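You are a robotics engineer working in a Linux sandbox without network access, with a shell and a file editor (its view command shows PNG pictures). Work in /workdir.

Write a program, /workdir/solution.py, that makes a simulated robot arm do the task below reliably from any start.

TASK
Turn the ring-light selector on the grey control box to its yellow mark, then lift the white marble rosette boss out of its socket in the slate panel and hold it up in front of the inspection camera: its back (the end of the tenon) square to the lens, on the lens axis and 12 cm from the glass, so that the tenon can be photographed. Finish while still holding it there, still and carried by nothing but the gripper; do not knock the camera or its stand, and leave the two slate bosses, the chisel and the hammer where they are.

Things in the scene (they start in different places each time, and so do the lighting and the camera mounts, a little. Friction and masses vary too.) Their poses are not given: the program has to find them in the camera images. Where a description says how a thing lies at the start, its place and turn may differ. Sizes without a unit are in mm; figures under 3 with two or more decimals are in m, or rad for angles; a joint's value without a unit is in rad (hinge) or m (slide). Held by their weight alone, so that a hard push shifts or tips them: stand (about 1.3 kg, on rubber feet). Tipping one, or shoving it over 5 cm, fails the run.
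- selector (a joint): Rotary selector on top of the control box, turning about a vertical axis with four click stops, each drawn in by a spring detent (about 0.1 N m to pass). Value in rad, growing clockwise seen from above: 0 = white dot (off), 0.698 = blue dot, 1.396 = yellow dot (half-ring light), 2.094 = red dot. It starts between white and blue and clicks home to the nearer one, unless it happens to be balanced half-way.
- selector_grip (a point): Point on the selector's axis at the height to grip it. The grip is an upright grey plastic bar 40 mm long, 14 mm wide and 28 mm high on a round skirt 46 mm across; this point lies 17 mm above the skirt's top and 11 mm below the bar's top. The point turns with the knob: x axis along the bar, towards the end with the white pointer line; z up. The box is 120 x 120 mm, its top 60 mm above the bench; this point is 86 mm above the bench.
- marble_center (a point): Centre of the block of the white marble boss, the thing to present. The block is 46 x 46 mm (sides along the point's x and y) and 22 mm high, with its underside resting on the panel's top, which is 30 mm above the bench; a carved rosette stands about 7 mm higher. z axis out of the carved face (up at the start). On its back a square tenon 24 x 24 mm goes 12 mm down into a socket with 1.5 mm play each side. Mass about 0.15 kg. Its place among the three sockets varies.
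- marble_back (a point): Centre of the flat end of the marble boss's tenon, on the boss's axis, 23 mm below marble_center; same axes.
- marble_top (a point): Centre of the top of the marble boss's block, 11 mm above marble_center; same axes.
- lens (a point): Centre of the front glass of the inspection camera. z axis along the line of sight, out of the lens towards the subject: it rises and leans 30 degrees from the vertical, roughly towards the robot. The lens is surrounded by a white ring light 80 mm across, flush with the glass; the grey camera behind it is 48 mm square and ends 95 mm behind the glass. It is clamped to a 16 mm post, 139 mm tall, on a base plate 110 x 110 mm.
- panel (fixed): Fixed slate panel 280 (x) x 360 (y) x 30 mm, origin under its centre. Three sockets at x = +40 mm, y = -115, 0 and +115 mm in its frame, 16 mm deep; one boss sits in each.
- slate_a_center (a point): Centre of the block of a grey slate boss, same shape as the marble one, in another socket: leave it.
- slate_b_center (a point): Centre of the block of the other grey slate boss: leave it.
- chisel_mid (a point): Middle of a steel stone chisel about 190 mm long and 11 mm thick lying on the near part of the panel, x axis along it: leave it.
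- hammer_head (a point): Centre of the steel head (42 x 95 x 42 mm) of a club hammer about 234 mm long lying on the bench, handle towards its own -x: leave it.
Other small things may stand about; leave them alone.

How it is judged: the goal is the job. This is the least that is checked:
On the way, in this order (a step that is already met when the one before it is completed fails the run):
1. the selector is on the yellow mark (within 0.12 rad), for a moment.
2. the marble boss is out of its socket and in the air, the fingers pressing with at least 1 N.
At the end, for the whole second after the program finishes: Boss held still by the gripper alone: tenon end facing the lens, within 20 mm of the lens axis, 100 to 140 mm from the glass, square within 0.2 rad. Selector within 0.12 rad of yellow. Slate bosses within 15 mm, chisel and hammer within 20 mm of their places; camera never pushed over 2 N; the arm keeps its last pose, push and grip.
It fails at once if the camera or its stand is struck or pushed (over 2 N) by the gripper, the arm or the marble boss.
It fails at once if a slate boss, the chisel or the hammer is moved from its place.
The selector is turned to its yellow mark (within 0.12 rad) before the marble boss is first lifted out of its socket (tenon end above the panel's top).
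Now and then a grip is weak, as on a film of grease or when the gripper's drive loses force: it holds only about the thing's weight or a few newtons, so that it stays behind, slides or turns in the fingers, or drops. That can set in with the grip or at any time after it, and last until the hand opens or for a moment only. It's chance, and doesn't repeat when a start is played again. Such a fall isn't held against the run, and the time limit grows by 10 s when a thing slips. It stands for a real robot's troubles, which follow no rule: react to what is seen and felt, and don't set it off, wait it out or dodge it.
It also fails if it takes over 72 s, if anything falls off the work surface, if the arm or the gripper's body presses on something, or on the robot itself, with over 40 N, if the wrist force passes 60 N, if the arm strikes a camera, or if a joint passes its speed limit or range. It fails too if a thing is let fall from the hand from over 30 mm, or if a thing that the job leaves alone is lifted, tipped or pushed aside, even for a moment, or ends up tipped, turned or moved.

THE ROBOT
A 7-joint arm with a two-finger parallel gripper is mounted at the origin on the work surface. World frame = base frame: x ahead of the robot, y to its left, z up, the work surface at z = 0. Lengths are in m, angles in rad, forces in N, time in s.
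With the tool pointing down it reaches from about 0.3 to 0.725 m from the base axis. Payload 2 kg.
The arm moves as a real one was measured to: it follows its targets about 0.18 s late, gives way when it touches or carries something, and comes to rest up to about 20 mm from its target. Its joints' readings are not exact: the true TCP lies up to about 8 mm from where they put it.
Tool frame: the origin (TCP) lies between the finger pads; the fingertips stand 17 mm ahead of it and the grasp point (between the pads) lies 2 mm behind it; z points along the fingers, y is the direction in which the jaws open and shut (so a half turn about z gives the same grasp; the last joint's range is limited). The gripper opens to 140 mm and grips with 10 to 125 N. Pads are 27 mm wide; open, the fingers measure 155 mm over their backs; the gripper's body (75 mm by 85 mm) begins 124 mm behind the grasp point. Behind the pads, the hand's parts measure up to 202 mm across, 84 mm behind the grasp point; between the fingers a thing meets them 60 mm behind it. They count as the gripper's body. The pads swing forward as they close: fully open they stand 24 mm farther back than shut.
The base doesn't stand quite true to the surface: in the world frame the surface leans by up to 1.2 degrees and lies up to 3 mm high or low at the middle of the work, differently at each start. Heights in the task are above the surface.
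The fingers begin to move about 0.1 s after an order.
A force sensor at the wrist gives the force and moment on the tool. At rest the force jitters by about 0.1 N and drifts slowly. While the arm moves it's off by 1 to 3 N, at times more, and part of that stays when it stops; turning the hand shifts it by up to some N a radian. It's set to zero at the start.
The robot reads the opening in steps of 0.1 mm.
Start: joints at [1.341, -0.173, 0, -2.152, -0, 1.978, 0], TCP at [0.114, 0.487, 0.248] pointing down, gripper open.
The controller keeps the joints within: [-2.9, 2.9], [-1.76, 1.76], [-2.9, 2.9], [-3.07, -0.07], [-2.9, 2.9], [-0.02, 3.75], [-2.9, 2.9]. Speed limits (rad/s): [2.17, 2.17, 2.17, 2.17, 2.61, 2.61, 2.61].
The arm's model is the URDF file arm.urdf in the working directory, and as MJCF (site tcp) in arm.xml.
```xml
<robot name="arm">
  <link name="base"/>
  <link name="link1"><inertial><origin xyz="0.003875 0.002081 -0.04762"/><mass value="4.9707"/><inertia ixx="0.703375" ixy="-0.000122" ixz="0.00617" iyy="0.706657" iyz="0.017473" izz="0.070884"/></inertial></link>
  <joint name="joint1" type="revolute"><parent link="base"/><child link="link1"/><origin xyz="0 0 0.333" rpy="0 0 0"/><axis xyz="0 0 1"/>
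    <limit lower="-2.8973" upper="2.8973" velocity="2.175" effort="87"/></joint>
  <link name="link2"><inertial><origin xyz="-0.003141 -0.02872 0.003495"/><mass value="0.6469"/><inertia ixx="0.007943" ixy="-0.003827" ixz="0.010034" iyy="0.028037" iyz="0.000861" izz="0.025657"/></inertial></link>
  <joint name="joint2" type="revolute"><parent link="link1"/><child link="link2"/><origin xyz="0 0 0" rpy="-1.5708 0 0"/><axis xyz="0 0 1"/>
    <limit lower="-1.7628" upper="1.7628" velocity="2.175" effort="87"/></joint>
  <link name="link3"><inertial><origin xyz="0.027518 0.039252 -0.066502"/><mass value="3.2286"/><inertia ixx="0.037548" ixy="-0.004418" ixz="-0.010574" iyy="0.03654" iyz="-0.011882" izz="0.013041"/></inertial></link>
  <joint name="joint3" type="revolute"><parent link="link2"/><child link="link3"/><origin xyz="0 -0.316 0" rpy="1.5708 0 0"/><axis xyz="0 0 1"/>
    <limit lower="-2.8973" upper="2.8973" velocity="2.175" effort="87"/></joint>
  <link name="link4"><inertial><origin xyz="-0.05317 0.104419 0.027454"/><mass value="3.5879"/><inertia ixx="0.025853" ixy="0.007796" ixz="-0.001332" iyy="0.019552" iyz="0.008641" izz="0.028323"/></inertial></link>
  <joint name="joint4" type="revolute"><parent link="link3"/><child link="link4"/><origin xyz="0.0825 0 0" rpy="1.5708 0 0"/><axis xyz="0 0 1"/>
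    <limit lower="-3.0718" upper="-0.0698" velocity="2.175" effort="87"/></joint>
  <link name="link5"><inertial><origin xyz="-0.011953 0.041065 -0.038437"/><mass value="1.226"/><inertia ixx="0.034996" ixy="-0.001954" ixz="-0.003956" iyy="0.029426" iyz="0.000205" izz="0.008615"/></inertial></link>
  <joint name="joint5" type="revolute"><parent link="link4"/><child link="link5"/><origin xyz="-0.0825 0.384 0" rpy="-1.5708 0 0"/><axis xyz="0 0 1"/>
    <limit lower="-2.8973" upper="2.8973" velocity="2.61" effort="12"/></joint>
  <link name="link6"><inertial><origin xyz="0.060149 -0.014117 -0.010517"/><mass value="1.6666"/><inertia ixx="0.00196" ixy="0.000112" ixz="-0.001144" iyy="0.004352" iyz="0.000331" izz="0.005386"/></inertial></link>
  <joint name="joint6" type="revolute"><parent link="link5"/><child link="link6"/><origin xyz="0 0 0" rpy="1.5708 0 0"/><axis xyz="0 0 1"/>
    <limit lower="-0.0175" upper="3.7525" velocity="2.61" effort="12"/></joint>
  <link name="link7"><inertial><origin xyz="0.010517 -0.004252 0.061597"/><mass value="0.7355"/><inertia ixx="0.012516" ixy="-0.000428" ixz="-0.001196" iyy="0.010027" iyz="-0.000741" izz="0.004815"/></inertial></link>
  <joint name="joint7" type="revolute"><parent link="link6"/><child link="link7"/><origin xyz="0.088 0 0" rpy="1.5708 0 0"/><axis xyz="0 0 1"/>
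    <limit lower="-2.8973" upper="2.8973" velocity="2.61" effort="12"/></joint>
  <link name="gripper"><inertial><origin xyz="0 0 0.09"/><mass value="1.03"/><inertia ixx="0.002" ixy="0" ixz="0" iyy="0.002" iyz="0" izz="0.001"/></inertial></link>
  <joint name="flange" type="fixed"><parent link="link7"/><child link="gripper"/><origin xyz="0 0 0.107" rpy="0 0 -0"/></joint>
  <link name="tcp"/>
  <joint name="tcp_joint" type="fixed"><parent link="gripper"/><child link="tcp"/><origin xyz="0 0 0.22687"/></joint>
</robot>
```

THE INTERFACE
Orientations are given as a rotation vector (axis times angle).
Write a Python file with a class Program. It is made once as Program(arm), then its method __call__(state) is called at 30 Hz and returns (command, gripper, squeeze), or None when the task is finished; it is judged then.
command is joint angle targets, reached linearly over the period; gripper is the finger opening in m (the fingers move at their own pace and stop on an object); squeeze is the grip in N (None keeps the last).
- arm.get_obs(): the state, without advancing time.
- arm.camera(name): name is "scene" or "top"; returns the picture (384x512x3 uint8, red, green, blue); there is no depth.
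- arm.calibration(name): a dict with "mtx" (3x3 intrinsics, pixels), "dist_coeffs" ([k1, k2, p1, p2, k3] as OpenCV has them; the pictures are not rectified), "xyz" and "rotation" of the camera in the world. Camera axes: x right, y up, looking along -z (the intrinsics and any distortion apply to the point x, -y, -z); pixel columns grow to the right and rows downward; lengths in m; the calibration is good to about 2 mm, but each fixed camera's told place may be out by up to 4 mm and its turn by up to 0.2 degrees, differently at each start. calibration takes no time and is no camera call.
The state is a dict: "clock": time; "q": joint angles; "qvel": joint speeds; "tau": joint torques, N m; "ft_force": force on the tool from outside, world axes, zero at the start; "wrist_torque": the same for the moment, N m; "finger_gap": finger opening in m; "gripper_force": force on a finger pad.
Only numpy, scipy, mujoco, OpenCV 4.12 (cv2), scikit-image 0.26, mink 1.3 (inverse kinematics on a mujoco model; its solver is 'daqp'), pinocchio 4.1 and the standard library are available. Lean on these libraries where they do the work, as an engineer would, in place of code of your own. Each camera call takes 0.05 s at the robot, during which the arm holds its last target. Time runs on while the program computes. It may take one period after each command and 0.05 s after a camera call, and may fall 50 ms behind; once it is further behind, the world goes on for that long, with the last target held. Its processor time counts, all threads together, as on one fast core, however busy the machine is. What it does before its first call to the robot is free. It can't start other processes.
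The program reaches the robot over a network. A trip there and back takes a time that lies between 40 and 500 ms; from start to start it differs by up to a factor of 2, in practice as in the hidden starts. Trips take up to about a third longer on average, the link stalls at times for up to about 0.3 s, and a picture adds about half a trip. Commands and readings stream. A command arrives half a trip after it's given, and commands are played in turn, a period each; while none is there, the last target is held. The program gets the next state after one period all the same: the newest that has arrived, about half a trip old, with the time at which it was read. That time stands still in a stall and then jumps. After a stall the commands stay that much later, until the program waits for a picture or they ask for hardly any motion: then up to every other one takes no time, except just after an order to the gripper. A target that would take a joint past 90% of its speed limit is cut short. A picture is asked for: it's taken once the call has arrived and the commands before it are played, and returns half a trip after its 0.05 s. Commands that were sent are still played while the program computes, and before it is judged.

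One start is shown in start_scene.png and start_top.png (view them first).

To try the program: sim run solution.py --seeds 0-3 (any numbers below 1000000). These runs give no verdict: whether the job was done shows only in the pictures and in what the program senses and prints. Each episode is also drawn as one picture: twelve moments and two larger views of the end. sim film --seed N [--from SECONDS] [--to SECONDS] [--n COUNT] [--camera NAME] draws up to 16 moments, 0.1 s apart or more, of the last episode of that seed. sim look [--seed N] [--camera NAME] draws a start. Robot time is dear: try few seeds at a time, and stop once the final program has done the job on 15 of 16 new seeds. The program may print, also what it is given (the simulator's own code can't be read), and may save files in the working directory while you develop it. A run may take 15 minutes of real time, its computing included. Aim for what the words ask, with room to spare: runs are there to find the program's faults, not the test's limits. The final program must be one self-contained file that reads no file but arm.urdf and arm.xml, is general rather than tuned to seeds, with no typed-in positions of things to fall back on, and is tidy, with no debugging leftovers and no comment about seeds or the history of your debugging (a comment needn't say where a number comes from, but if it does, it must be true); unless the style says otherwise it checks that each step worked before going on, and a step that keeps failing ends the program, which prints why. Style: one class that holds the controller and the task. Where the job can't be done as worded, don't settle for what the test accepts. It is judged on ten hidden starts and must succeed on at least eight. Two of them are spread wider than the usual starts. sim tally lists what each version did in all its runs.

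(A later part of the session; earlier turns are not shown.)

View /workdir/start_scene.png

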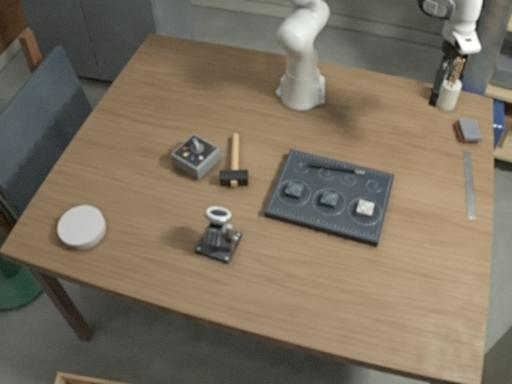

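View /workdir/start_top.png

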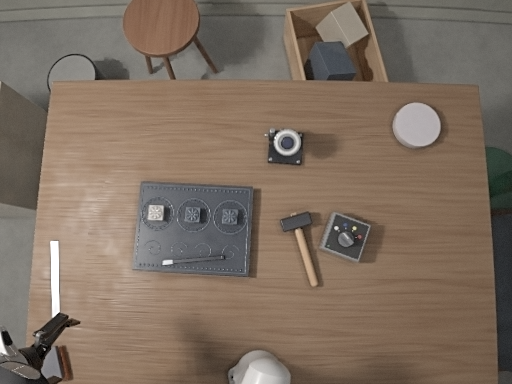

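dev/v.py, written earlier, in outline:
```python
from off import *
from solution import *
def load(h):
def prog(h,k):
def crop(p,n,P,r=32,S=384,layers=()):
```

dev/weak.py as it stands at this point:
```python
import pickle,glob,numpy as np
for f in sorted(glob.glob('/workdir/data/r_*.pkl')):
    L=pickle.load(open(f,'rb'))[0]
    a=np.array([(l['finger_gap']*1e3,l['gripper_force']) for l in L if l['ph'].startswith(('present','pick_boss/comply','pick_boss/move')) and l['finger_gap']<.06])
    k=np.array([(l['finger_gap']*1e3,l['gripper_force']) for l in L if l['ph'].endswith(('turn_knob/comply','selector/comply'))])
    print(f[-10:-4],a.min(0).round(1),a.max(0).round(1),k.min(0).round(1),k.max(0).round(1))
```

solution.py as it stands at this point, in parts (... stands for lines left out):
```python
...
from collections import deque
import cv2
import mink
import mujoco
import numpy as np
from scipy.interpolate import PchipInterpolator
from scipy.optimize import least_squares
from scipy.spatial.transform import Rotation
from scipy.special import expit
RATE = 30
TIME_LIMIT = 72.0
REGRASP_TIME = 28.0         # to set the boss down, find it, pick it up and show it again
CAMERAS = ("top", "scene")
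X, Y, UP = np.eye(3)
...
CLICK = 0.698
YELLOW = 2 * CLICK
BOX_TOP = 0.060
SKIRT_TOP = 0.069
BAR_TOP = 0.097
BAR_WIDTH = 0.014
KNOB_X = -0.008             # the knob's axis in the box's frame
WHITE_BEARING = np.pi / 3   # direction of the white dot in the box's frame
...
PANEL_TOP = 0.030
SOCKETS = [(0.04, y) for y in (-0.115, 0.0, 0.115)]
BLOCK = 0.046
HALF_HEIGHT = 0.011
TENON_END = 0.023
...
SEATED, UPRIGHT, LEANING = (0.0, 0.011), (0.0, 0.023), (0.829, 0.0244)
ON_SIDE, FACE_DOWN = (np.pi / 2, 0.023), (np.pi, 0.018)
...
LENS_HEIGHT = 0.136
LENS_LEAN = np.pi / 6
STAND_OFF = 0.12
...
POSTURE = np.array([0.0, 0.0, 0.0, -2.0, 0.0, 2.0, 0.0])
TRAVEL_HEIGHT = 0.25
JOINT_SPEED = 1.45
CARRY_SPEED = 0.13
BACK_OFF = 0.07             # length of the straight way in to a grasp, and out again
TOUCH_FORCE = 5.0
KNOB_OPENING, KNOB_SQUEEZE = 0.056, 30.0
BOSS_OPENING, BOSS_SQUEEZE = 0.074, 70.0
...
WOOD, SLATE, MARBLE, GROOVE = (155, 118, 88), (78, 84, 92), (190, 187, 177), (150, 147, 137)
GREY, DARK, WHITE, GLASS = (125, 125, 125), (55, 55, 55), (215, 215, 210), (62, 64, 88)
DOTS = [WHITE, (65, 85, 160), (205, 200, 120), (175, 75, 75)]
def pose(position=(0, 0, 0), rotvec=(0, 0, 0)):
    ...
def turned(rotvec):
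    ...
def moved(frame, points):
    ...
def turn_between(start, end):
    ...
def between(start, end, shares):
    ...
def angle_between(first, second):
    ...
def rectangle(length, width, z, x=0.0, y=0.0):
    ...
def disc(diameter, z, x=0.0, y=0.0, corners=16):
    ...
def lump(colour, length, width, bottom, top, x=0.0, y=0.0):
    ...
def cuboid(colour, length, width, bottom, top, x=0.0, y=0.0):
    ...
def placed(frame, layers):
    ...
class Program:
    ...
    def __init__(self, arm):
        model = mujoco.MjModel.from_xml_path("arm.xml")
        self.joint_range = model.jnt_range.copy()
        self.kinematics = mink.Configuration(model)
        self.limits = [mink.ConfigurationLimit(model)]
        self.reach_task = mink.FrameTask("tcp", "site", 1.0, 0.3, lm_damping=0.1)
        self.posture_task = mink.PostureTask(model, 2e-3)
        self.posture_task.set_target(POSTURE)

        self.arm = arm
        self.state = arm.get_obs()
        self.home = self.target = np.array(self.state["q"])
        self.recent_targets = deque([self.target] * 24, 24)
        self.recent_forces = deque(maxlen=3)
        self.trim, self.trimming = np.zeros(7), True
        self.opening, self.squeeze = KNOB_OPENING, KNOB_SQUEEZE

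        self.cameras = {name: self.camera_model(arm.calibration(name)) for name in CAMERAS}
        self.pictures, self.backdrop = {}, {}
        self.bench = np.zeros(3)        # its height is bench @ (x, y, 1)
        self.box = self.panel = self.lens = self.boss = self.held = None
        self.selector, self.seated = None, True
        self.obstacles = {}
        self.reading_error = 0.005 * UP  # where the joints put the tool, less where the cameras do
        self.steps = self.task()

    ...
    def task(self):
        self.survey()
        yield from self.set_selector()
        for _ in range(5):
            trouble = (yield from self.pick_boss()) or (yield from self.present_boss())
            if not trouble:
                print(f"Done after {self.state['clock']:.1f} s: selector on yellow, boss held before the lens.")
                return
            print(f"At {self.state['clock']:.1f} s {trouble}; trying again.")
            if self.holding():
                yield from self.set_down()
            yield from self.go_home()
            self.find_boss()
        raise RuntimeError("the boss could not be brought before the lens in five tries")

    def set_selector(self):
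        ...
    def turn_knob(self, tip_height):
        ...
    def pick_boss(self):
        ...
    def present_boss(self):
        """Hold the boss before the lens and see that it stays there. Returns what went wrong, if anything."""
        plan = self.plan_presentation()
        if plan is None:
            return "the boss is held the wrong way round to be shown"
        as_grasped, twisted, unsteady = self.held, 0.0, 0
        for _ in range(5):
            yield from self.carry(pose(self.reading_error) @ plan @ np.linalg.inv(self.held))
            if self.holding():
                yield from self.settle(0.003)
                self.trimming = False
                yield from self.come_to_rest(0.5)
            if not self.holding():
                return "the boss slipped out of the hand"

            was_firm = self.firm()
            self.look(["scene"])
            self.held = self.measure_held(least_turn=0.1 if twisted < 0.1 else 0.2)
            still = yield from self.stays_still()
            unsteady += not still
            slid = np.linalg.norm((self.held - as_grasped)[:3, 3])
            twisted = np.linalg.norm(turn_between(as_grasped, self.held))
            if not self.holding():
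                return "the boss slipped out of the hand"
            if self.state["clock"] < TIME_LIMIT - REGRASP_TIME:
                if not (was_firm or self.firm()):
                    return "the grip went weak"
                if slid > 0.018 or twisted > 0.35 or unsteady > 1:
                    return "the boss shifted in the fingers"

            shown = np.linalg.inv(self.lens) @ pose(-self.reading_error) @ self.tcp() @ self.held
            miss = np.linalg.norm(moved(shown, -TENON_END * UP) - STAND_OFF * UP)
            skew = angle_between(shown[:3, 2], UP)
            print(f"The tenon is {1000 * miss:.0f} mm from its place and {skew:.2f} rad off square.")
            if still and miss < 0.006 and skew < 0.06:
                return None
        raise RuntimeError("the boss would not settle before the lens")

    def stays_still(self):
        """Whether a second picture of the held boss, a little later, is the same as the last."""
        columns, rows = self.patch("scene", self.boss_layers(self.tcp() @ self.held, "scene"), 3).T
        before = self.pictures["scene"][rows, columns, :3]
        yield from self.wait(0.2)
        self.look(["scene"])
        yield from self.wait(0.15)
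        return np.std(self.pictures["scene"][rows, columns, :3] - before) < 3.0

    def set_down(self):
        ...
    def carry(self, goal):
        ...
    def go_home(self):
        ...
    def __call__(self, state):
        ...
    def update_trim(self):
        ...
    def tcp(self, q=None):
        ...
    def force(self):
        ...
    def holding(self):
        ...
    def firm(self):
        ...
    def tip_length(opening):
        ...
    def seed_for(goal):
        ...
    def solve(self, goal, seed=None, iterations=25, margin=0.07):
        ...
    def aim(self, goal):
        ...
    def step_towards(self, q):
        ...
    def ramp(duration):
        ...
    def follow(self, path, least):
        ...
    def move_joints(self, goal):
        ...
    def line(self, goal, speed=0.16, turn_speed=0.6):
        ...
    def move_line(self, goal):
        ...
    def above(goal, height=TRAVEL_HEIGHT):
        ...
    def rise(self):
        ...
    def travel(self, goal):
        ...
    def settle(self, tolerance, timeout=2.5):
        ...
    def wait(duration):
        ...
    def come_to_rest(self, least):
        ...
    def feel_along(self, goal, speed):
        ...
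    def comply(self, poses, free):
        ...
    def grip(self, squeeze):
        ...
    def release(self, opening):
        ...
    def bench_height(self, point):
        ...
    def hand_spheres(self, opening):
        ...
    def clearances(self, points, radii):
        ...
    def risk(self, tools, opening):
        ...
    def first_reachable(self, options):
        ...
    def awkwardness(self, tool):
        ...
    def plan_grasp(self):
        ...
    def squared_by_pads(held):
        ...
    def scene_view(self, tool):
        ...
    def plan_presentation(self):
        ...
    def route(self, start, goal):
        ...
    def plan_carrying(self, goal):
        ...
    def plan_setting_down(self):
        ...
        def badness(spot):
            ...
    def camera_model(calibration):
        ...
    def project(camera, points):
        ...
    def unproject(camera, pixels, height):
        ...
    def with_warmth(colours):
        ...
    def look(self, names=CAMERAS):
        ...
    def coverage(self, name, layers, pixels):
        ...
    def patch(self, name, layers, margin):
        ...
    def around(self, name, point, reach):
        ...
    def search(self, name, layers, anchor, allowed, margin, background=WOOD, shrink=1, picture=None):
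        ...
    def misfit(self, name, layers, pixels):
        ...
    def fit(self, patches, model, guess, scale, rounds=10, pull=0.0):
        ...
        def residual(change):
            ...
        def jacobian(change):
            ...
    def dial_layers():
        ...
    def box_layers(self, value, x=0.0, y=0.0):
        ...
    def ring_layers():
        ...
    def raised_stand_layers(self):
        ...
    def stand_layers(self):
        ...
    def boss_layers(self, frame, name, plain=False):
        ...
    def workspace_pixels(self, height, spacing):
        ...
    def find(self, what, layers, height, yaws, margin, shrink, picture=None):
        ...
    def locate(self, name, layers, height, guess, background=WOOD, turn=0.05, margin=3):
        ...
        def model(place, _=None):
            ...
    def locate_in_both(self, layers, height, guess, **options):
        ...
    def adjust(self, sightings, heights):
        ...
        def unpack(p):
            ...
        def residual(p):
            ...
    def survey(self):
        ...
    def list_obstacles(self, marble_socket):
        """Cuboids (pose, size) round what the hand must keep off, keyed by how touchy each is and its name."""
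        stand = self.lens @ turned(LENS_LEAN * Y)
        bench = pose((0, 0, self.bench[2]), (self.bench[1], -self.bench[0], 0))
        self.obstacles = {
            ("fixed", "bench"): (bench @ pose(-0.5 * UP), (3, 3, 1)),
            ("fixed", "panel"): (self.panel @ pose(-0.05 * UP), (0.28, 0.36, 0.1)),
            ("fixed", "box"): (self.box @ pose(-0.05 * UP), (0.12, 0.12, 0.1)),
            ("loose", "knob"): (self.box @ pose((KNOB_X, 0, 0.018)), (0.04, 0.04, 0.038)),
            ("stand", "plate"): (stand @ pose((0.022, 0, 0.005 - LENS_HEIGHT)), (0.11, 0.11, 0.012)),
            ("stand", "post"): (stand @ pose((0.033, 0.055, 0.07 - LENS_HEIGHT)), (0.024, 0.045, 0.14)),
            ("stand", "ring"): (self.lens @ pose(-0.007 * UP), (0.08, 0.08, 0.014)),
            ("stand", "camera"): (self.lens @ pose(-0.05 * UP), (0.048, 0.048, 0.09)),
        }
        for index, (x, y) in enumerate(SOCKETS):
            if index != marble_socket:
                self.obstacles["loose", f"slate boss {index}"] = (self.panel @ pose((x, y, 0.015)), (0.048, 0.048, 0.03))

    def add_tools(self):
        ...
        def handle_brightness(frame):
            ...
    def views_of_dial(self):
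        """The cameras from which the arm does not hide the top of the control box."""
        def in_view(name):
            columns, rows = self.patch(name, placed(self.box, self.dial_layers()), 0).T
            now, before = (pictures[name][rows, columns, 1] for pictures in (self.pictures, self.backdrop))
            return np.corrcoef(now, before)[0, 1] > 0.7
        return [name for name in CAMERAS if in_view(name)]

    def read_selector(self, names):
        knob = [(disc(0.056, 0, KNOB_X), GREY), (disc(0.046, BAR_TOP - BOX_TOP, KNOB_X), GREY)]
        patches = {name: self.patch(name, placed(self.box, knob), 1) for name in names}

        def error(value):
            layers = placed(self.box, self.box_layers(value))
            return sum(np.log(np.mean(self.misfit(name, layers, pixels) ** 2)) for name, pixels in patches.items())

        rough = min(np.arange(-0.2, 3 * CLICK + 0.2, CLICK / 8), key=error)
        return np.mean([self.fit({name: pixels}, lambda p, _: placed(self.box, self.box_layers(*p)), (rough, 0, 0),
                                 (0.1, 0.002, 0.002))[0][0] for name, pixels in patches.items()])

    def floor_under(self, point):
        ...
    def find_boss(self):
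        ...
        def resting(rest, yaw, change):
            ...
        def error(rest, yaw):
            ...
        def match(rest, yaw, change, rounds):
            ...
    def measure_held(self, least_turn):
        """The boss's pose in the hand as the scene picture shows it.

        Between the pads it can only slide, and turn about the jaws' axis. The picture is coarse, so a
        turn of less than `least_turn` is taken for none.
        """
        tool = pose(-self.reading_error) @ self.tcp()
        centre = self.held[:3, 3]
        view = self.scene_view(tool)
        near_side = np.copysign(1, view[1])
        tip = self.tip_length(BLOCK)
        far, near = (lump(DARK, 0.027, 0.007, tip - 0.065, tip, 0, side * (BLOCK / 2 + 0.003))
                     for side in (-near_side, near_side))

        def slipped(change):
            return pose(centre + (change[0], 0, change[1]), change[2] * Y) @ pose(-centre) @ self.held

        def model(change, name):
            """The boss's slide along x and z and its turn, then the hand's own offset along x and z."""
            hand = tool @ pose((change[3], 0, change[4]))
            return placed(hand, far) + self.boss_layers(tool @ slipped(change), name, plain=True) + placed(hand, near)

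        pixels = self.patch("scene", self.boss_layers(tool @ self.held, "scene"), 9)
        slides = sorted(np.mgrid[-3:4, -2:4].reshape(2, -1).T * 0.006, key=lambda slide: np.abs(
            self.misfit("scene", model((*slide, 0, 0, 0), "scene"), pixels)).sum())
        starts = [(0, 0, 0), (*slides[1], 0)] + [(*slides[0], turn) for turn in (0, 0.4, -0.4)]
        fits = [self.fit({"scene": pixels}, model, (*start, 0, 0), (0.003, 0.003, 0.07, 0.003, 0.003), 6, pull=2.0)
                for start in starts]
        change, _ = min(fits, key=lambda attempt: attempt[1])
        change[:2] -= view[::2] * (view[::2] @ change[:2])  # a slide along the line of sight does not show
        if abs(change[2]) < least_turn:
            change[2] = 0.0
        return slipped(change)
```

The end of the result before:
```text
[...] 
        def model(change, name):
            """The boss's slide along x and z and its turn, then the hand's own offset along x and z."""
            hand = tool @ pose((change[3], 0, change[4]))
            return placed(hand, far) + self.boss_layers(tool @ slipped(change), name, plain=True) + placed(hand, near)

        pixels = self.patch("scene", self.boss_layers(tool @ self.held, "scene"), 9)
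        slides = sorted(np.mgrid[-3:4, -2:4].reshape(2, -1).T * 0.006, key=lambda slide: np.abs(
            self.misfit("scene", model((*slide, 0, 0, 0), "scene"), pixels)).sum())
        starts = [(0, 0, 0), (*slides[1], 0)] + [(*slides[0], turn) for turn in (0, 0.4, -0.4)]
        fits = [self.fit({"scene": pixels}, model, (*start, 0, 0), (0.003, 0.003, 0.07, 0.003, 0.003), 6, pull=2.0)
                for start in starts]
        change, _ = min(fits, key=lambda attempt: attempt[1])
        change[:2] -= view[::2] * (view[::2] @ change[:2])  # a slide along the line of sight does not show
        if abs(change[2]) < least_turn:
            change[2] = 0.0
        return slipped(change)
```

```bash
cd /workdir; python - <<'E'
s=open('solution.py').read()
s=s.replace('''                self.obstacles["loose", f"slate boss {index}"] = (self.panel @ pose((x, y, 0.015)), (0.048, 0.048, 0.03))''','''                frame = self.panel @ pose((x, y, 0.015))
                self.obstacles["loose", f"slate boss {index}"] = (frame, (0.048, 0.048, 0.03))''')
s=s.replace("self.reading_error = 0.005 * UP  # where the joints put the tool, less where the cameras do","# Where the joints put the tool, less where the cameras do. The arm sags a little below its\n        # readings; the touch on the panel measures by how much.\n        self.reading_error = 0.005 * UP")
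s=s.replace("    def read_selector(self, names):\n",'    def read_selector(self, names):\n        """The selector\'s value as some cameras show it, good to about 0.1 rad."""\n')
open('solution.py','w').write(s)
E
cat > dev/mk.sh <<'E'
cd /workdir; cat solution.py dev/wrap.py > dev/logged.py
cat dev/logged.py - > dev/fault_knob_socket.py <<'F'

_L = Program
class Program(_L):
    a = b = 0
    def __call__(s, st):
        r = super().__call__(st)
        if r is None: return r
        ph = s._log[-1]['ph']
        if s.a < 2 and ph.endswith('turn_knob/comply'): s.a = 1; return r[0], 0.055, r[2]
        if s.a == 1: s.a = 2
        if s.b < 2 and ph == 'pick_boss/comply' or s.b == 1 and ph == 'pick_boss/move_line': s.b = 1; return r[0], 0.055, r[2]
        if s.b == 1: s.b = 2
        return r
    def find_boss(s):
        super().find_boss(); print('found', s.boss[:3, 3], s.boss[:3, 2], s.seated)
F
cat dev/logged.py - > dev/fault_weak.py <<'F'

_L = Program
class Program(_L):
    a = 0
    def __call__(s, st):
        ph = s._log[-1]['ph'] if s._log else ''
        if s.a < 2 and ph.startswith('present'): s.a = 1; st = dict(st, gripper_force=3.0)
        elif s.a == 1: s.a = 2
        return super().__call__(st)
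    def find_boss(s):
        super().find_boss(); print('found', s.boss[:3, 3], s.boss[:3, 2], s.seated)
F
E
sh dev/mk.sh; wc -l solution.py; sim run dev/fault_knob_socket.py --seeds 20; sim run dev/fault_weak.py --seeds 21-22
```

```text
1145 solution.py
seed 20: ran (58.99 s, 4.75 s of it while the program computed)
  peaks (forces smoothed over 0.04 s; joint_speed as a share of its limit): {'wrist_N': 10.16, 'joint_speed': 0.71}
  printed:
    id 771f7c
    The selector stands at 0.69 rad; trying again.
    At 34.4 s the boss slipped out of the hand; trying again.
    found [0.5939 0.1456 0.0359] [0. 0. 1.] True
    The tenon is 10 mm from its place and 0.10 rad off square.
    The tenon is 2 mm from its place and 0.01 rad off square.
    Done after 57.6 s: selector on yellow, boss held before the lens.
seed 20 drawn, picture: /workdir/pics/film_36_20.png
1 run
seed 21: ran (56.3 s, 4.72 s of it while the program computed)
  peaks (forces smoothed over 0.04 s; joint_speed as a share of its limit): {'wrist_N': 11.04, 'joint_speed': 0.69}
  printed:
    id 713377
    At 28.5 s the grip went weak; trying again.
    found [ 0.5626 -0.215   0.0234] [0. 0. 1.] False
    The tenon is 4 mm from its place and 0.00 rad off square.
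    Done after 54.9 s: selector on yellow, boss held before the lens.
seed 22: ran (60.23 s, 4.76 s of it while the program computed)
  peaks (forces smoothed over 0.04 s; joint_speed as a share of its limit): {'wrist_N': 10.51, 'joint_speed': 0.69}
  printed:
    id f2d0c7
    At 28.6 s the grip went weak; trying again.
    found [ 0.3907 -0.2774  0.025 ] [0. 0. 1.] False
    The tenon is 7 mm from its place and 0.01 rad off square.
    The tenon is 1 mm from its place and 0.00 rad off square.
    Done after 58.9 s: selector on yellow, boss held before the lens.
seed 21 drawn, picture: /workdir/pics/film_38_21.png
seed 22 drawn, picture: /workdir/pics/film_38_22.png
2 run
```

```bash
cd /workdir; grep -o "def [a-z_]*" solution.py | sort | uniq -d; sed -n 348,640p solution.py | head -0; cd dev; export OMP_NUM_THREADS=1 OPENBLAS_NUM_THREADS=1; cat > v9.py <<'E'
from v import *
L=[]
for a in sys.argv[1:]:
    h,k=a.split(':');p=prog(h,int(k));p.reading_error=load(h)[1][int(k)]['reading_error'];B=pose(-p.reading_error)@p.tcp()@p.held
    W=p.lens@pose(.143*UP);W[:3,:3]=W[:3,:3]@turned(np.arctan2(*(W[:3,:3].T@B[:3,0])[1::-1])*UP)[:3,:3]
    lay=placed(W,lump(0,.046,.046,-.011,.011)+lump(0,.024,.024,-.023,-.011))
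    K=p.box@pose((KNOB_X,0,.037),(WHITE_BEARING-YELLOW)*UP);q=prog(h,-1)
    L+=[crop(p,'top',W[:3,3],20,240,lay),crop(p,'scene',W[:3,3],20,240),crop(p,'scene',W[:3,3],20,240,lay),crop(q,'scene',K[:3,3],20,240,placed(K,[(rectangle(.04,.014,0),0)]))]
if len(L)%8:L+=[L[0]*0]*4
save('dev/a.png',grid(L,8))
E
python v9.py 771f7c:-4 771f7c:-1 713377:2 713377:-1 f2d0c7:2 f2d0c7:-1
```

View /workdir/dev/a.png

```text
def error
def model
def residual
```

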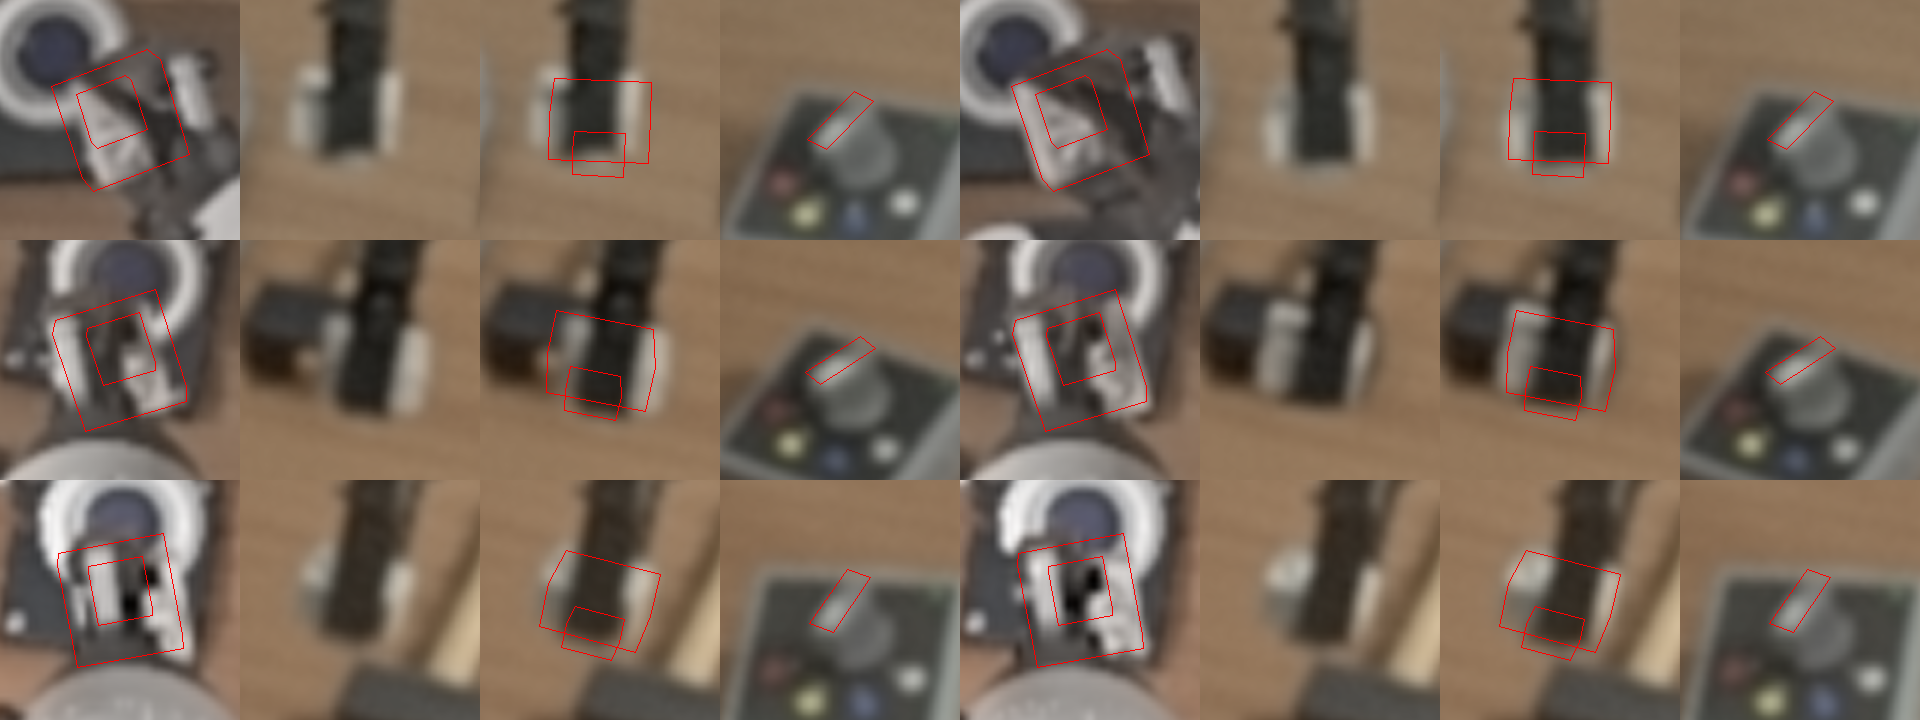

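```bash
cd /workdir; awk 'length>120' solution.py; md5sum solution.py; sim run solution.py --seeds 100-103 | grep -v drawn; sim run solution.py --seeds 104-107 | grep -v drawn
```

```text
4d1a48b8a0c571061c4993c1b7b5b176  solution.py
seed 100: ran (29.32 s, 2.42 s of it while the program computed)
  peaks (forces smoothed over 0.04 s; joint_speed as a share of its limit): {'wrist_N': 11.56, 'joint_speed': 0.68}
  printed:
    The tenon is 9 mm from its place and 0.00 rad off square.
    The tenon is 2 mm from its place and 0.00 rad off square.
    Done after 28.0 s: selector on yellow, boss held before the lens.
seed 101: ran (61.29 s, 4.22 s of it while the program computed)
  peaks (forces smoothed over 0.04 s; joint_speed as a share of its limit): {'wrist_N': 9.74, 'joint_speed': 0.68}
  printed:
    The tenon is 5 mm from its place and 0.11 rad off square.
    At 33.3 s the boss shifted in the fingers; trying again.
    The tenon is 5 mm from its place and 0.00 rad off square.
    Done after 59.9 s: selector on yellow, boss held before the lens.
seed 102: ran (33.68 s, 2.12 s of it while the program computed)
  peaks (forces smoothed over 0.04 s; joint_speed as a share of its limit): {'wrist_N': 11.86, 'joint_speed': 0.69}
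  printed:
    The tenon is 2 mm from its place and 0.00 rad off square.
    Done after 32.3 s: selector on yellow, boss held before the lens.
seed 103: ran (34.25 s, 2.42 s of it while the program computed)
  peaks (forces smoothed over 0.04 s; joint_speed as a share of its limit): {'wrist_N': 13.12, 'joint_speed': 0.68}
  printed:
    The tenon is 10 mm from its place and 0.31 rad off square.
    The tenon is 7 mm from its place and 0.00 rad off square.
    The tenon is 4 mm from its place and 0.00 rad off square.
    Done after 32.8 s: selector on yellow, boss held before the lens.
4 run
seed 104: ran (29.34 s, 2.31 s of it while the program computed)
  peaks (forces smoothed over 0.04 s; joint_speed as a share of its limit): {'wrist_N': 10.7, 'joint_speed': 0.64}
  printed:
    The tenon is 6 mm from its place and 0.00 rad off square.
    Done after 27.9 s: selector on yellow, boss held before the lens.
seed 105: ran (70.58 s, 4.8 s of it while the program computed)
  peaks (forces smoothed over 0.04 s; joint_speed as a share of its limit): {'wrist_N': 12.96, 'joint_speed': 0.68}
  printed:
    The tenon is 7 mm from its place and 0.01 rad off square.
    The tenon is 8 mm from its place and 0.23 rad off square.
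    The tenon is 13 mm from its place and 0.01 rad off square.
    At 35.3 s the boss shifted in the fingers; trying again.
    The tenon is 6 mm from its place and 0.00 rad off square.
    The tenon is 1 mm from its place and 0.00 rad off square.
    Done after 69.2 s: selector on yellow, boss held before the lens.
seed 106: ran (30.07 s, 2.32 s of it while the program computed)
  peaks (forces smoothed over 0.04 s; joint_speed as a share of its limit): {'wrist_N': 15.05, 'joint_speed': 0.74}
  printed:
    The tenon is 4 mm from its place and 0.00 rad off square.
    Done after 28.7 s: selector on yellow, boss held before the lens.
seed 107: ran (29.11 s, 2.28 s of it while the program computed)
  peaks (forces smoothed over 0.04 s; joint_speed as a share of its limit): {'wrist_N': 13.2, 'joint_speed': 0.68}
  printed:
    The tenon is 5 mm from its place and 0.00 rad off square.
    Done after 27.7 s: selector on yellow, boss held before the lens.
4 run
```

```bash
cd /workdir; sim film --seed 103 --from 25 --to 33 --n 4 --camera scene; sim film --seed 105 --from 26 --to 35 --n 4 --camera scene; sim film --seed 101 --from 27 --to 33 --n 4 --camera scene; ls -t pics | head -12; python -c "
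import cv2,glob
for f in glob.glob('pics/part*'):print(f,cv2.imread(f).shape)"
```

```bash
cd /workdir; sh dev/mk.sh; sed -i 's/^        change\[:2\] -= view/        print("seen", change); change[:2] -= view/; s/^        return np.std(self.pictures\["scene"\]\[rows, columns, :3\] - before) < 3.0/        print("still", np.std(self.pictures["scene"][rows, columns, :3] - before)); return np.std(self.pictures["scene"][rows, columns, :3] - before) < 3.0/; s/^            if self.holding():\n                yield from self.set_down/XX/' dev/logged.py; python - <<'E'
s=open('/workdir/dev/logged.py').read()
s=s.replace("            if self.holding():\n                yield from self.set_down()","            return\n            if self.holding():\n                yield from self.set_down()")
open('/workdir/dev/logged.py','w').write(s)
E
mkdir -p dev/keep; cp pics/film_*_10[135].png dev/keep/; sleep 45; for s in 101 103 105; do sim run dev/logged.py --seeds $s | grep -v drawn; done
```

```text
picture: /workdir/pics/part_1_103.png
picture: /workdir/pics/part_2_105.png
picture: /workdir/pics/part_3_101.png
part_3_101.png
part_2_105.png
part_1_103.png
film_46_107.png
film_46_106.png
film_46_105.png
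film_46_104.png
film_42_103.png
film_42_102.png
film_42_101.png
film_42_100.png
film_38_22.png
pics/part_3_101.png (900, 1200, 3)
pics/part_0_14.png (450, 1200, 3)
pics/part_1_103.png (900, 1200, 3)
pics/part_2_105.png (900, 1200, 3)
```

```text
seed 101: ran (32.62 s, 2.44 s of it while the program computed)
  peaks (forces smoothed over 0.04 s; joint_speed as a share of its limit): {'wrist_N': 7.75, 'joint_speed': 0.68}
  printed:
    id a7cfdc
    seen [-0.0001 -0.0027  0.0923  0.0004 -0.0036]
    still 1.2501936
    The tenon is 3 mm from its place and 0.00 rad off square.
    Done after 31.2 s: selector on yellow, boss held before the lens.
1 run
seed 103: ran (36.78 s, 2.8 s of it while the program computed)
  peaks (forces smoothed over 0.04 s; joint_speed as a share of its limit): {'wrist_N': 11.84, 'joint_speed': 0.68}
  printed:
    id 4d66d6
    seen [ 0.0002 -0.0055  0.3018 -0.0016 -0.0045]
    still 1.2975963
    The tenon is 9 mm from its place and 0.30 rad off square.
    seen [-0.0051  0.004  -0.0771 -0.0036 -0.0023]
    still 1.1355528
    The tenon is 7 mm from its place and 0.00 rad off square.
    seen [ 0.0002  0.0017 -0.0636 -0.0035 -0.0024]
    still 1.2166069
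    The tenon is 4 mm from its place and 0.00 rad off square.
    Done after 35.4 s: selector on yellow, boss held before the lens.
1 run
seed 105: ran (32.31 s, 2.41 s of it while the program computed)
  peaks (forces smoothed over 0.04 s; joint_speed as a share of its limit): {'wrist_N': 13.01, 'joint_speed': 0.68}
  printed:
    id f03554
    seen [ 0.0022 -0.004   0.2176  0.0008 -0.0046]
    still 1.1636084
    The tenon is 11 mm from its place and 0.22 rad off square.
    seen [-0.0023 -0.0031  0.3818 -0.0021 -0.0019]
    still 1.192938
    At 30.9 s the boss shifted in the fingers; trying again.
1 run
```

```bash
cd /workdir/dev; export OMP_NUM_THREADS=1 OPENBLAS_NUM_THREADS=1; cat > v10.py <<'E'
from v import *
L=[]
for a in sys.argv[1:]:
    h,k=a.split(':');p=full(h,int(k));B=pose(-p.reading_error)@p.tcp()@p.held;H=p.measure_held(0);B2=pose(-p.reading_error)@p.tcp()@H;print(a,p.scene_view(p.tcp()))
    lay=lambda B:placed(B,cuboid(0,.046,.046,-.011,.011)+lump(0,.024,.024,-.023,-.011))
    L+=[crop(p,'top',B[:3,3],20,300),crop(p,'top',B[:3,3],20,300,lay(B)),crop(p,'scene',B[:3,3],20,300),crop(p,'scene',B[:3,3],20,300,lay(B)),crop(p,'scene',B[:3,3],20,300,lay(B2))]
save('dev/a.png',grid(L,5))
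E
python v10.py a7cfdc:2 4d66d6:2 4d66d6:4 f03554:2 f03554:4
```

View /workdir/dev/a.png

```text
a7cfdc:2 [ 0.0396 -0.9446 -0.3259]
4d66d6:2 [-0.0505 -0.8953 -0.4427]
4d66d6:4 [-0.187  -0.892  -0.4116]
f03554:2 [ 0.0406 -0.9284 -0.3693]
f03554:4 [-0.0315 -0.9241 -0.381 ]
```

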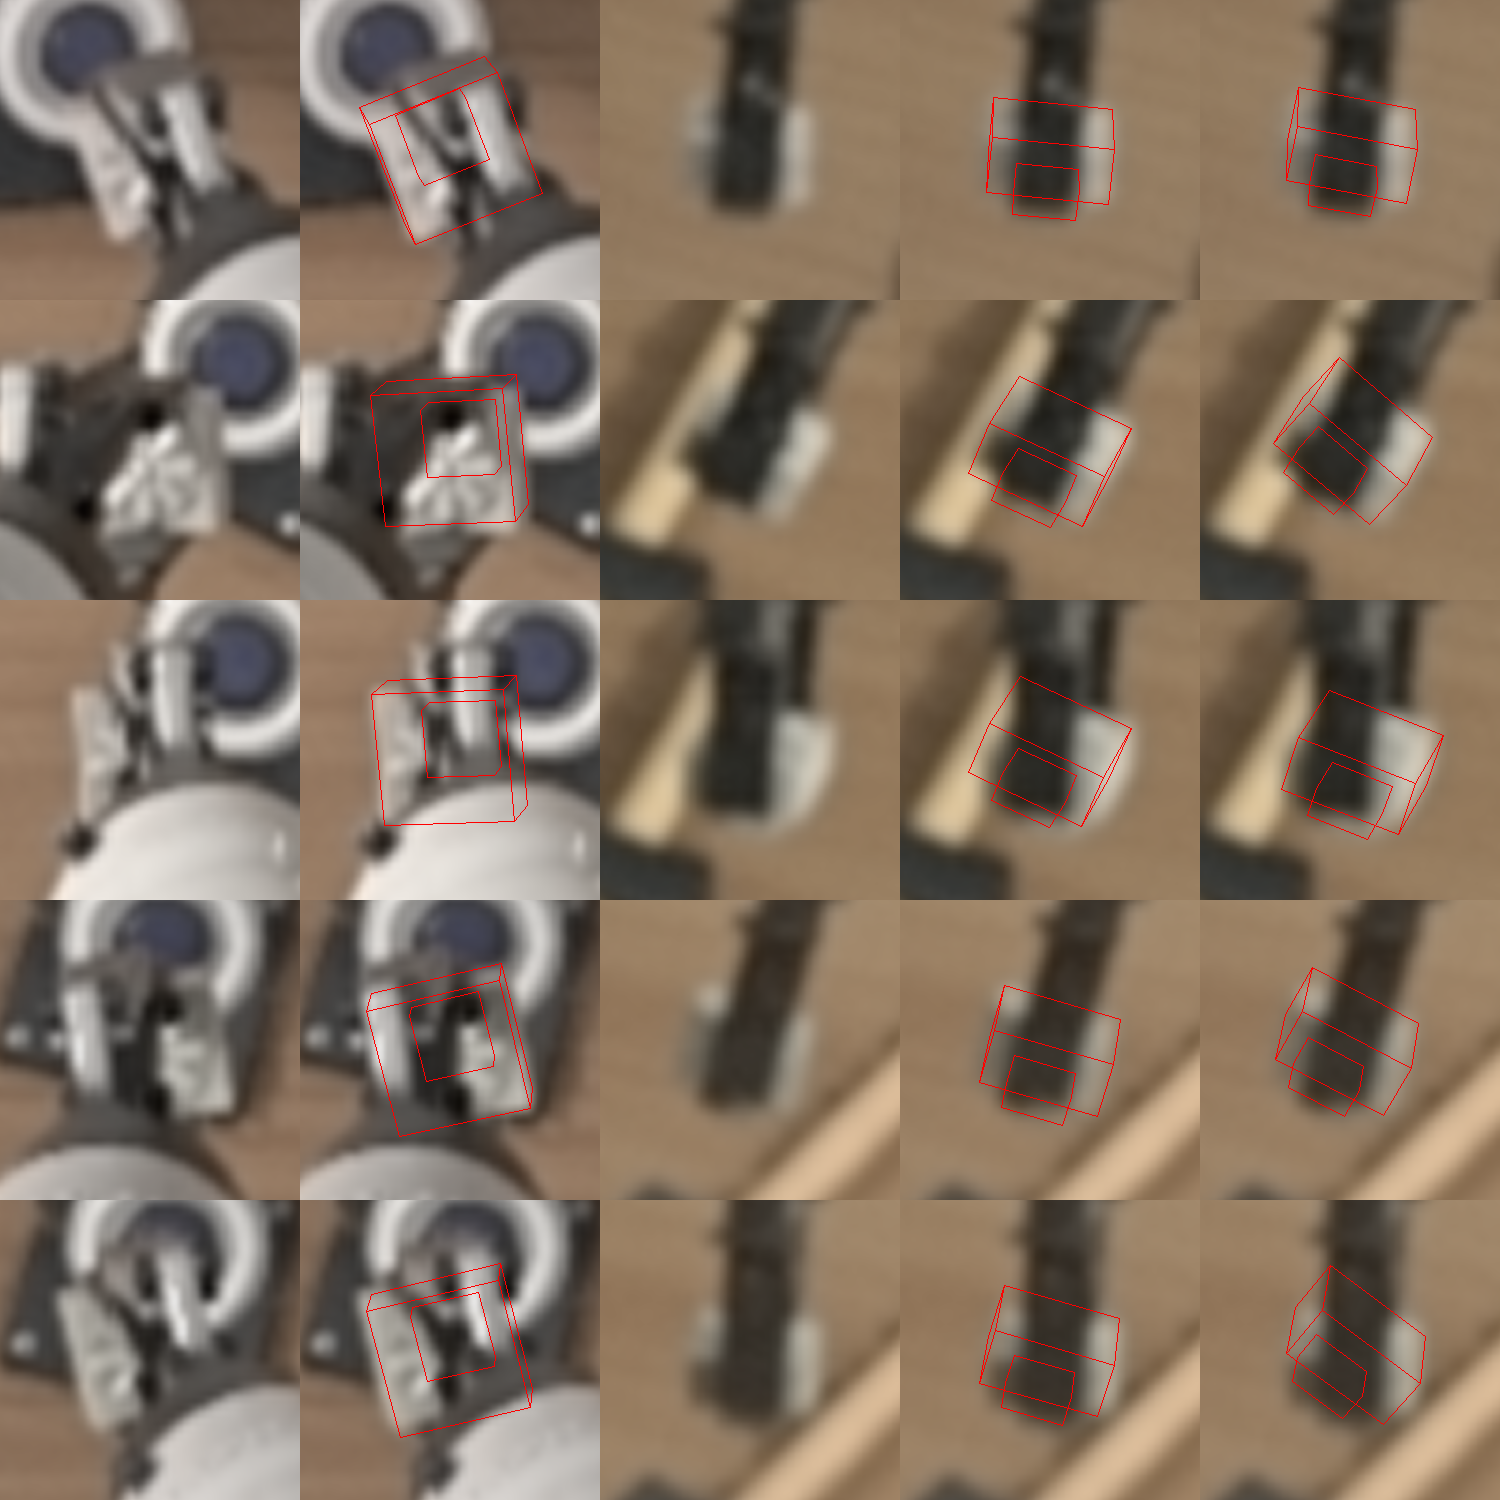

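```bash
cd /workdir/dev; export OMP_NUM_THREADS=1 OPENBLAS_NUM_THREADS=1; cat > bench.py <<'E'
from v import *
from multiprocessing import Pool
CASES='a7cfdc:2 4d66d6:2 f03554:2 d43612:-1 7cb8da:-1 126b70:-1 ebc428:-1 94bed7:-1 713377:2 713377:-1 f2d0c7:2 f2d0c7:5 771f7c:-4 f5e2b9:4 e8bd95:4 cafcd0:4'.split()
def misfit(self,name,layers,pixels,wrgb,trgb,tw):
    shares=self.coverage(name,layers,pixels);seen=self.pictures[name][pixels[:,1],pixels[:,0]]
    behind=self.backdrop[name][pixels[:,1],pixels[:,0]];behind[:,:3]*=np.clip(seen[:,1:2]/(behind[:,1:2]+1),.5,1.)
    rough=shares[:-1].T@self.with_warmth([c for _,c in layers])+shares[-1:].T*behind
    basis=np.vstack([shares,shares[-1]*(pixels-pixels.mean(0)).T/20]);gram,rest=basis@basis.T,seen-rough
    on=np.diag(np.arange(len(basis))<len(layers));er=[]
    for ch,t,w in((slice(0,3),trgb,wrgb),(slice(3,4),tw,1)):
        c=np.linalg.solve(gram+.01*np.eye(len(basis))+t*on,basis@rest[:,ch]);er+=[w*(basis.T@c-rest[:,ch]).ravel(),w*np.sqrt(t)*c[:len(layers)].ravel()]
    return np.concatenate(er)
SH=(150,148,140)
def layers(kind):
    t=lump(SH,.024,.024,-.023,-.011);b=lump(SH,.046,.046,-.011,.011)
    if kind==0:return t+b+[(rectangle(.046,.046,.011),SH)]
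    halves=lump(SH,.046,.046,-.011,.011)+lump(SH,.023,.046,-.011,.011,.0115)
    if kind==1:return t+halves+[(rectangle(.023,.046,.011,x),SH) for x in(-.0115,.0115)]
    if kind==2:return t+halves
def run(a):
    case,V=a;h,k=case.split(':');p=full(h,int(k));out=[]
    for kind,wrgb,trgb,tw,fw in V:
        p.misfit=lambda n,l,px:misfit(p,n,l,px,wrgb,trgb,tw)
        tool=pose(-p.reading_error)@p.tcp();c=p.held[:3,3];ns=np.sign(p.scene_view(tool)[1]);tip=p.tip_length(BLOCK)
        far,near=(lump(DARK,fw,.007,tip-.065,tip,0,s*.026) for s in(-ns,ns))
        H=p.held.copy()
        if abs(H[1,1])<.5:H=H@turned(np.pi/2*UP)
        def model(x,n):
            hand=tool@pose((x[3],0,x[4]));return placed(hand,far)+placed(tool@pose(c+(x[0],0,x[1]),x[2]*Y)@pose(-c)@H,layers(kind))+placed(hand,near)
        px=p.patch('scene',p.boss_layers(tool@p.held,'scene'),9)
        sl=min(np.mgrid[-3:4,-2:4].reshape(2,-1).T*.006,key=lambda s:np.abs(p.misfit('scene',model((*s,0,0,0),0),px)).sum())
        cur=[]
        for th in np.arange(-.5,.51,.1):
            cur.append(min(p.fit({'scene':px},lambda x,n:model((x[0],x[1],th,x[2],x[3]),n),(*s,0,0),[.003]*4,6,pull=2.*wrgb**.5)[1] for s in((0,0),sl)))
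        out.append(np.array(cur)/min(cur))
    return out
if __name__=='__main__':
    V=eval(sys.argv[1]);R=np.array(Pool(4).map(run,[(c,V) for c in CASES]));np.set_printoptions(precision=2)
    for i,v_ in enumerate(V):
        r=R[:,i];th=(r.argmin(1)-5)/10
        print(v_,'theta',th,'\n   ratio@0',r[:,5],'\n   ratio@.3',np.minimum(r[:,2],r[:,8]))
E
time python bench.py "[(0,1,.3,5,.027),(1,1,.3,5,.027),(2,1,.3,5,.027),(1,.4,.3,5,.027),(2,.4,.3,5,.027),(2,.4,.3,30,.027),(0,.1,.3,30,.027),(1,.4,.3,30,.027)]"
```

```text
(0, 1, 0.3, 5, 0.027) theta [ 0.5  0.5  0.5  0.   0.   0.1 -0.2  0.  -0.1  0.   0.   0.5  0.2 -0.1  0.   0.1] 
   ratio@0 [1.04 1.12 1.07 1.   1.   1.01 1.09 1.   1.01 1.   1.   1.04 1.06 1.   1.   1.01] 
   ratio@.3 [1.01 1.06 1.01 1.07 1.33 1.07 1.04 1.21 1.08 1.2  1.06 1.07 1.01 1.08 1.11 1.07]
(1, 1, 0.3, 5, 0.027) theta [ 0.   0.4  0.1  0.   0.   0.   0.   0.1  0.   0.   0.   0.   0.1 -0.1  0.1  0. ] 
   ratio@0 [1.   1.1  1.04 1.   1.   1.   1.   1.05 1.   1.   1.   1.   1.03 1.01 1.   1.  ] 
   ratio@.3 [1.04 1.02 1.04 1.16 1.38 1.21 1.25 1.18 1.14 1.25 1.13 1.09 1.05 1.04 1.05 1.16]
(2, 1, 0.3, 5, 0.027) theta [ 0.1  0.5  0.5  0.  -0.5  0.1 -0.1 -0.5 -0.1  0.   0.5  0.5  0.1 -0.1  0.1  0. ] 
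   ratio@0 [1.01 1.19 1.09 1.   1.01 1.01 1.   1.02 1.03 1.   1.05 1.15 1.03 1.01 1.01 1.  ] 
   ratio@.3 [1.01 1.1  1.06 1.17 1.02 1.14 1.14 1.04 1.04 1.13 1.03 1.07 1.07 1.03 1.05 1.15]
(1, 0.4, 0.3, 5, 0.027) theta [ 0.   0.1  0.1  0.   0.1  0.   0.   0.   0.   0.   0.   0.   0.   0.   0.1 -0.1] 
   ratio@0 [1.   1.01 1.02 1.   1.01 1.   1.   1.   1.   1.   1.   1.   1.   1.   1.   1.01] 
   ratio@.3 [1.05 1.01 1.05 1.17 1.3  1.15 1.13 1.1  1.1  1.21 1.11 1.07 1.07 1.06 1.05 1.08]
(2, 0.4, 0.3, 5, 0.027) theta [ 0.1  0.5  0.   0.  -0.5  0.1 -0.1 -0.1 -0.1  0.  -0.1  0.5  0.   0.   0.1 -0.1] 
   ratio@0 [1.01 1.11 1.   1.   1.04 1.   1.03 1.03 1.   1.   1.   1.02 1.   1.   1.01 1.01] 
   ratio@.3 [1.03 1.06 1.04 1.16 1.04 1.09 1.06 1.02 1.03 1.16 1.04 1.01 1.07 1.06 1.04 1.06]
(2, 0.4, 0.3, 30, 0.027) theta [ 0.5  0.5  0.1  0.  -0.5  0.1 -0.1 -0.1  0.5  0.   0.   0.5  0.1  0.   0.  -0.1] 
   ratio@0 [1.01 1.12 1.   1.   1.04 1.   1.02 1.02 1.02 1.   1.   1.02 1.   1.   1.   1.01] 
   ratio@.3 [1.   1.06 1.   1.17 1.05 1.09 1.07 1.03 1.03 1.11 1.02 1.01 1.06 1.06 1.02 1.06]
(0, 0.1, 0.3, 30, 0.027) theta [ 0.5  0.4 -0.1  0.  -0.5  0.1 -0.2 -0.1  0.5  0.1 -0.1 -0.1 -0.1  0.1 -0.2 -0.2] 
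   ratio@0 [1.02 1.01 1.01 1.   1.04 1.   1.04 1.01 1.05 1.   1.01 1.01 1.   1.01 1.02 1.03] 
   ratio@.3 [1.01 1.   1.   1.11 1.05 1.02 1.01 1.04 1.03 1.05 1.02 1.01 1.02 1.06 1.01 1.01]
(1, 0.4, 0.3, 30, 0.027) theta [ 0.5  0.3  0.1  0.   0.1  0.   0.   0.   0.   0.   0.   0.   0.1  0.   0.  -0.1] 
   ratio@0 [1.01 1.06 1.01 1.   1.   1.   1.   1.   1.   1.   1.   1.   1.   1.   1.   1.01] 
   ratio@.3 [1.02 1.   1.02 1.17 1.25 1.14 1.12 1.1  1.05 1.16 1.07 1.04 1.06 1.06 1.04 1.08]

real	0m25.594s
user	1m37.049s
sys	0m0.452s
```

```bash
cd /workdir/dev; export OMP_NUM_THREADS=1 OPENBLAS_NUM_THREADS=1; sed -i "s/for kind,wrgb,trgb,tw,fw in V:/for kind,wrgb,trgb,tw,fw,mg,ln,th_ in V:/; s/lump(DARK,fw,.007,tip-.065,tip,0,s\*.026)/lump(DARK,fw,th_,tip-ln,tip,0,s*(.0225+th_\/2))/; s/'scene'),9)/'scene'),mg)/" bench.py; python bench.py "[(1,.4,.3,5,.027,9,.1,.007),(1,.4,.3,5,.027,5,.1,.007),(1,.6,.3,5,.027,6,.1,.007),(1,.5,.3,2,.027,6,.1,.007),(1,.5,1,2,.027,6,.1,.007),(1,.5,.3,2,.03,6,.1,.007),(1,.5,.3,2,.027,6,.1,.012)]"
```

```text
(1, 0.4, 0.3, 5, 0.027, 9, 0.1, 0.007) theta [ 0.   0.1  0.1  0.   0.1  0.   0.   0.   0.   0.   0.   0.   0.   0.   0.1 -0.1] 
   ratio@0 [1.   1.01 1.02 1.   1.01 1.   1.   1.   1.   1.   1.   1.   1.   1.   1.   1.01] 
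   ratio@.3 [1.07 1.01 1.05 1.16 1.3  1.16 1.14 1.09 1.11 1.2  1.12 1.07 1.07 1.05 1.04 1.08]
(1, 0.4, 0.3, 5, 0.027, 5, 0.1, 0.007) theta [ 0.   0.1  0.1  0.   0.1  0.   0.   0.   0.   0.   0.   0.   0.1 -0.2  0.  -0.1] 
   ratio@0 [1.   1.02 1.03 1.   1.01 1.   1.   1.   1.   1.   1.   1.   1.   1.03 1.   1.  ] 
   ratio@.3 [1.07 1.01 1.05 1.21 1.34 1.2  1.16 1.13 1.13 1.27 1.2  1.09 1.07 1.   1.06 1.12]
(1, 0.6, 0.3, 5, 0.027, 6, 0.1, 0.007) theta [ 0.   0.4  0.1  0.   0.1  0.   0.   0.1  0.   0.   0.   0.   0.1 -0.2  0.1  0. ] 
   ratio@0 [1.   1.06 1.04 1.   1.   1.   1.   1.03 1.   1.   1.   1.   1.02 1.03 1.   1.  ] 
   ratio@.3 [1.1  1.01 1.05 1.18 1.37 1.24 1.23 1.16 1.17 1.29 1.2  1.11 1.06 1.   1.05 1.14]
(1, 0.5, 0.3, 2, 0.027, 6, 0.1, 0.007) theta [ 0.   0.1  0.1  0.   0.1  0.   0.   0.1  0.   0.   0.   0.   0.1 -0.2  0.1  0. ] 
   ratio@0 [1.   1.03 1.03 1.   1.01 1.   1.   1.01 1.   1.   1.   1.   1.01 1.02 1.   1.  ] 
   ratio@.3 [1.11 1.01 1.05 1.2  1.36 1.24 1.22 1.14 1.13 1.29 1.22 1.14 1.07 1.01 1.05 1.12]
(1, 0.5, 1, 2, 0.027, 6, 0.1, 0.007) theta [ 0.   0.1  0.1  0.   0.1  0.   0.   0.1  0.   0.   0.   0.   0.1 -0.2  0.1 -0.1] 
   ratio@0 [1.   1.02 1.03 1.   1.01 1.   1.   1.01 1.   1.   1.   1.   1.01 1.01 1.   1.  ] 
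   ratio@.3 [1.09 1.02 1.06 1.19 1.34 1.22 1.2  1.14 1.14 1.27 1.21 1.12 1.07 1.01 1.05 1.11]
(1, 0.5, 0.3, 2, 0.03, 6, 0.1, 0.007) theta [ 0.   0.4  0.2  0.   0.   0.   0.   0.1  0.   0.   0.   0.   0.1 -0.2  0.  -0.1] 
   ratio@0 [1.   1.05 1.02 1.   1.   1.   1.   1.   1.   1.   1.   1.   1.   1.02 1.   1.01] 
   ratio@.3 [1.07 1.   1.03 1.16 1.25 1.14 1.16 1.09 1.02 1.22 1.14 1.1  1.06 1.01 1.05 1.09]
(1, 0.5, 0.3, 2, 0.027, 6, 0.1, 0.012) theta [ 0.   0.4  0.1  0.   0.1  0.   0.   0.1  0.   0.   0.   0.   0.1 -0.2  0.1  0. ] 
   ratio@0 [1.   1.03 1.03 1.   1.01 1.   1.   1.01 1.   1.   1.   1.   1.01 1.02 1.   1.  ] 
   ratio@.3 [1.11 1.01 1.05 1.19 1.35 1.23 1.2  1.13 1.11 1.28 1.22 1.13 1.07 1.01 1.05 1.12]
```

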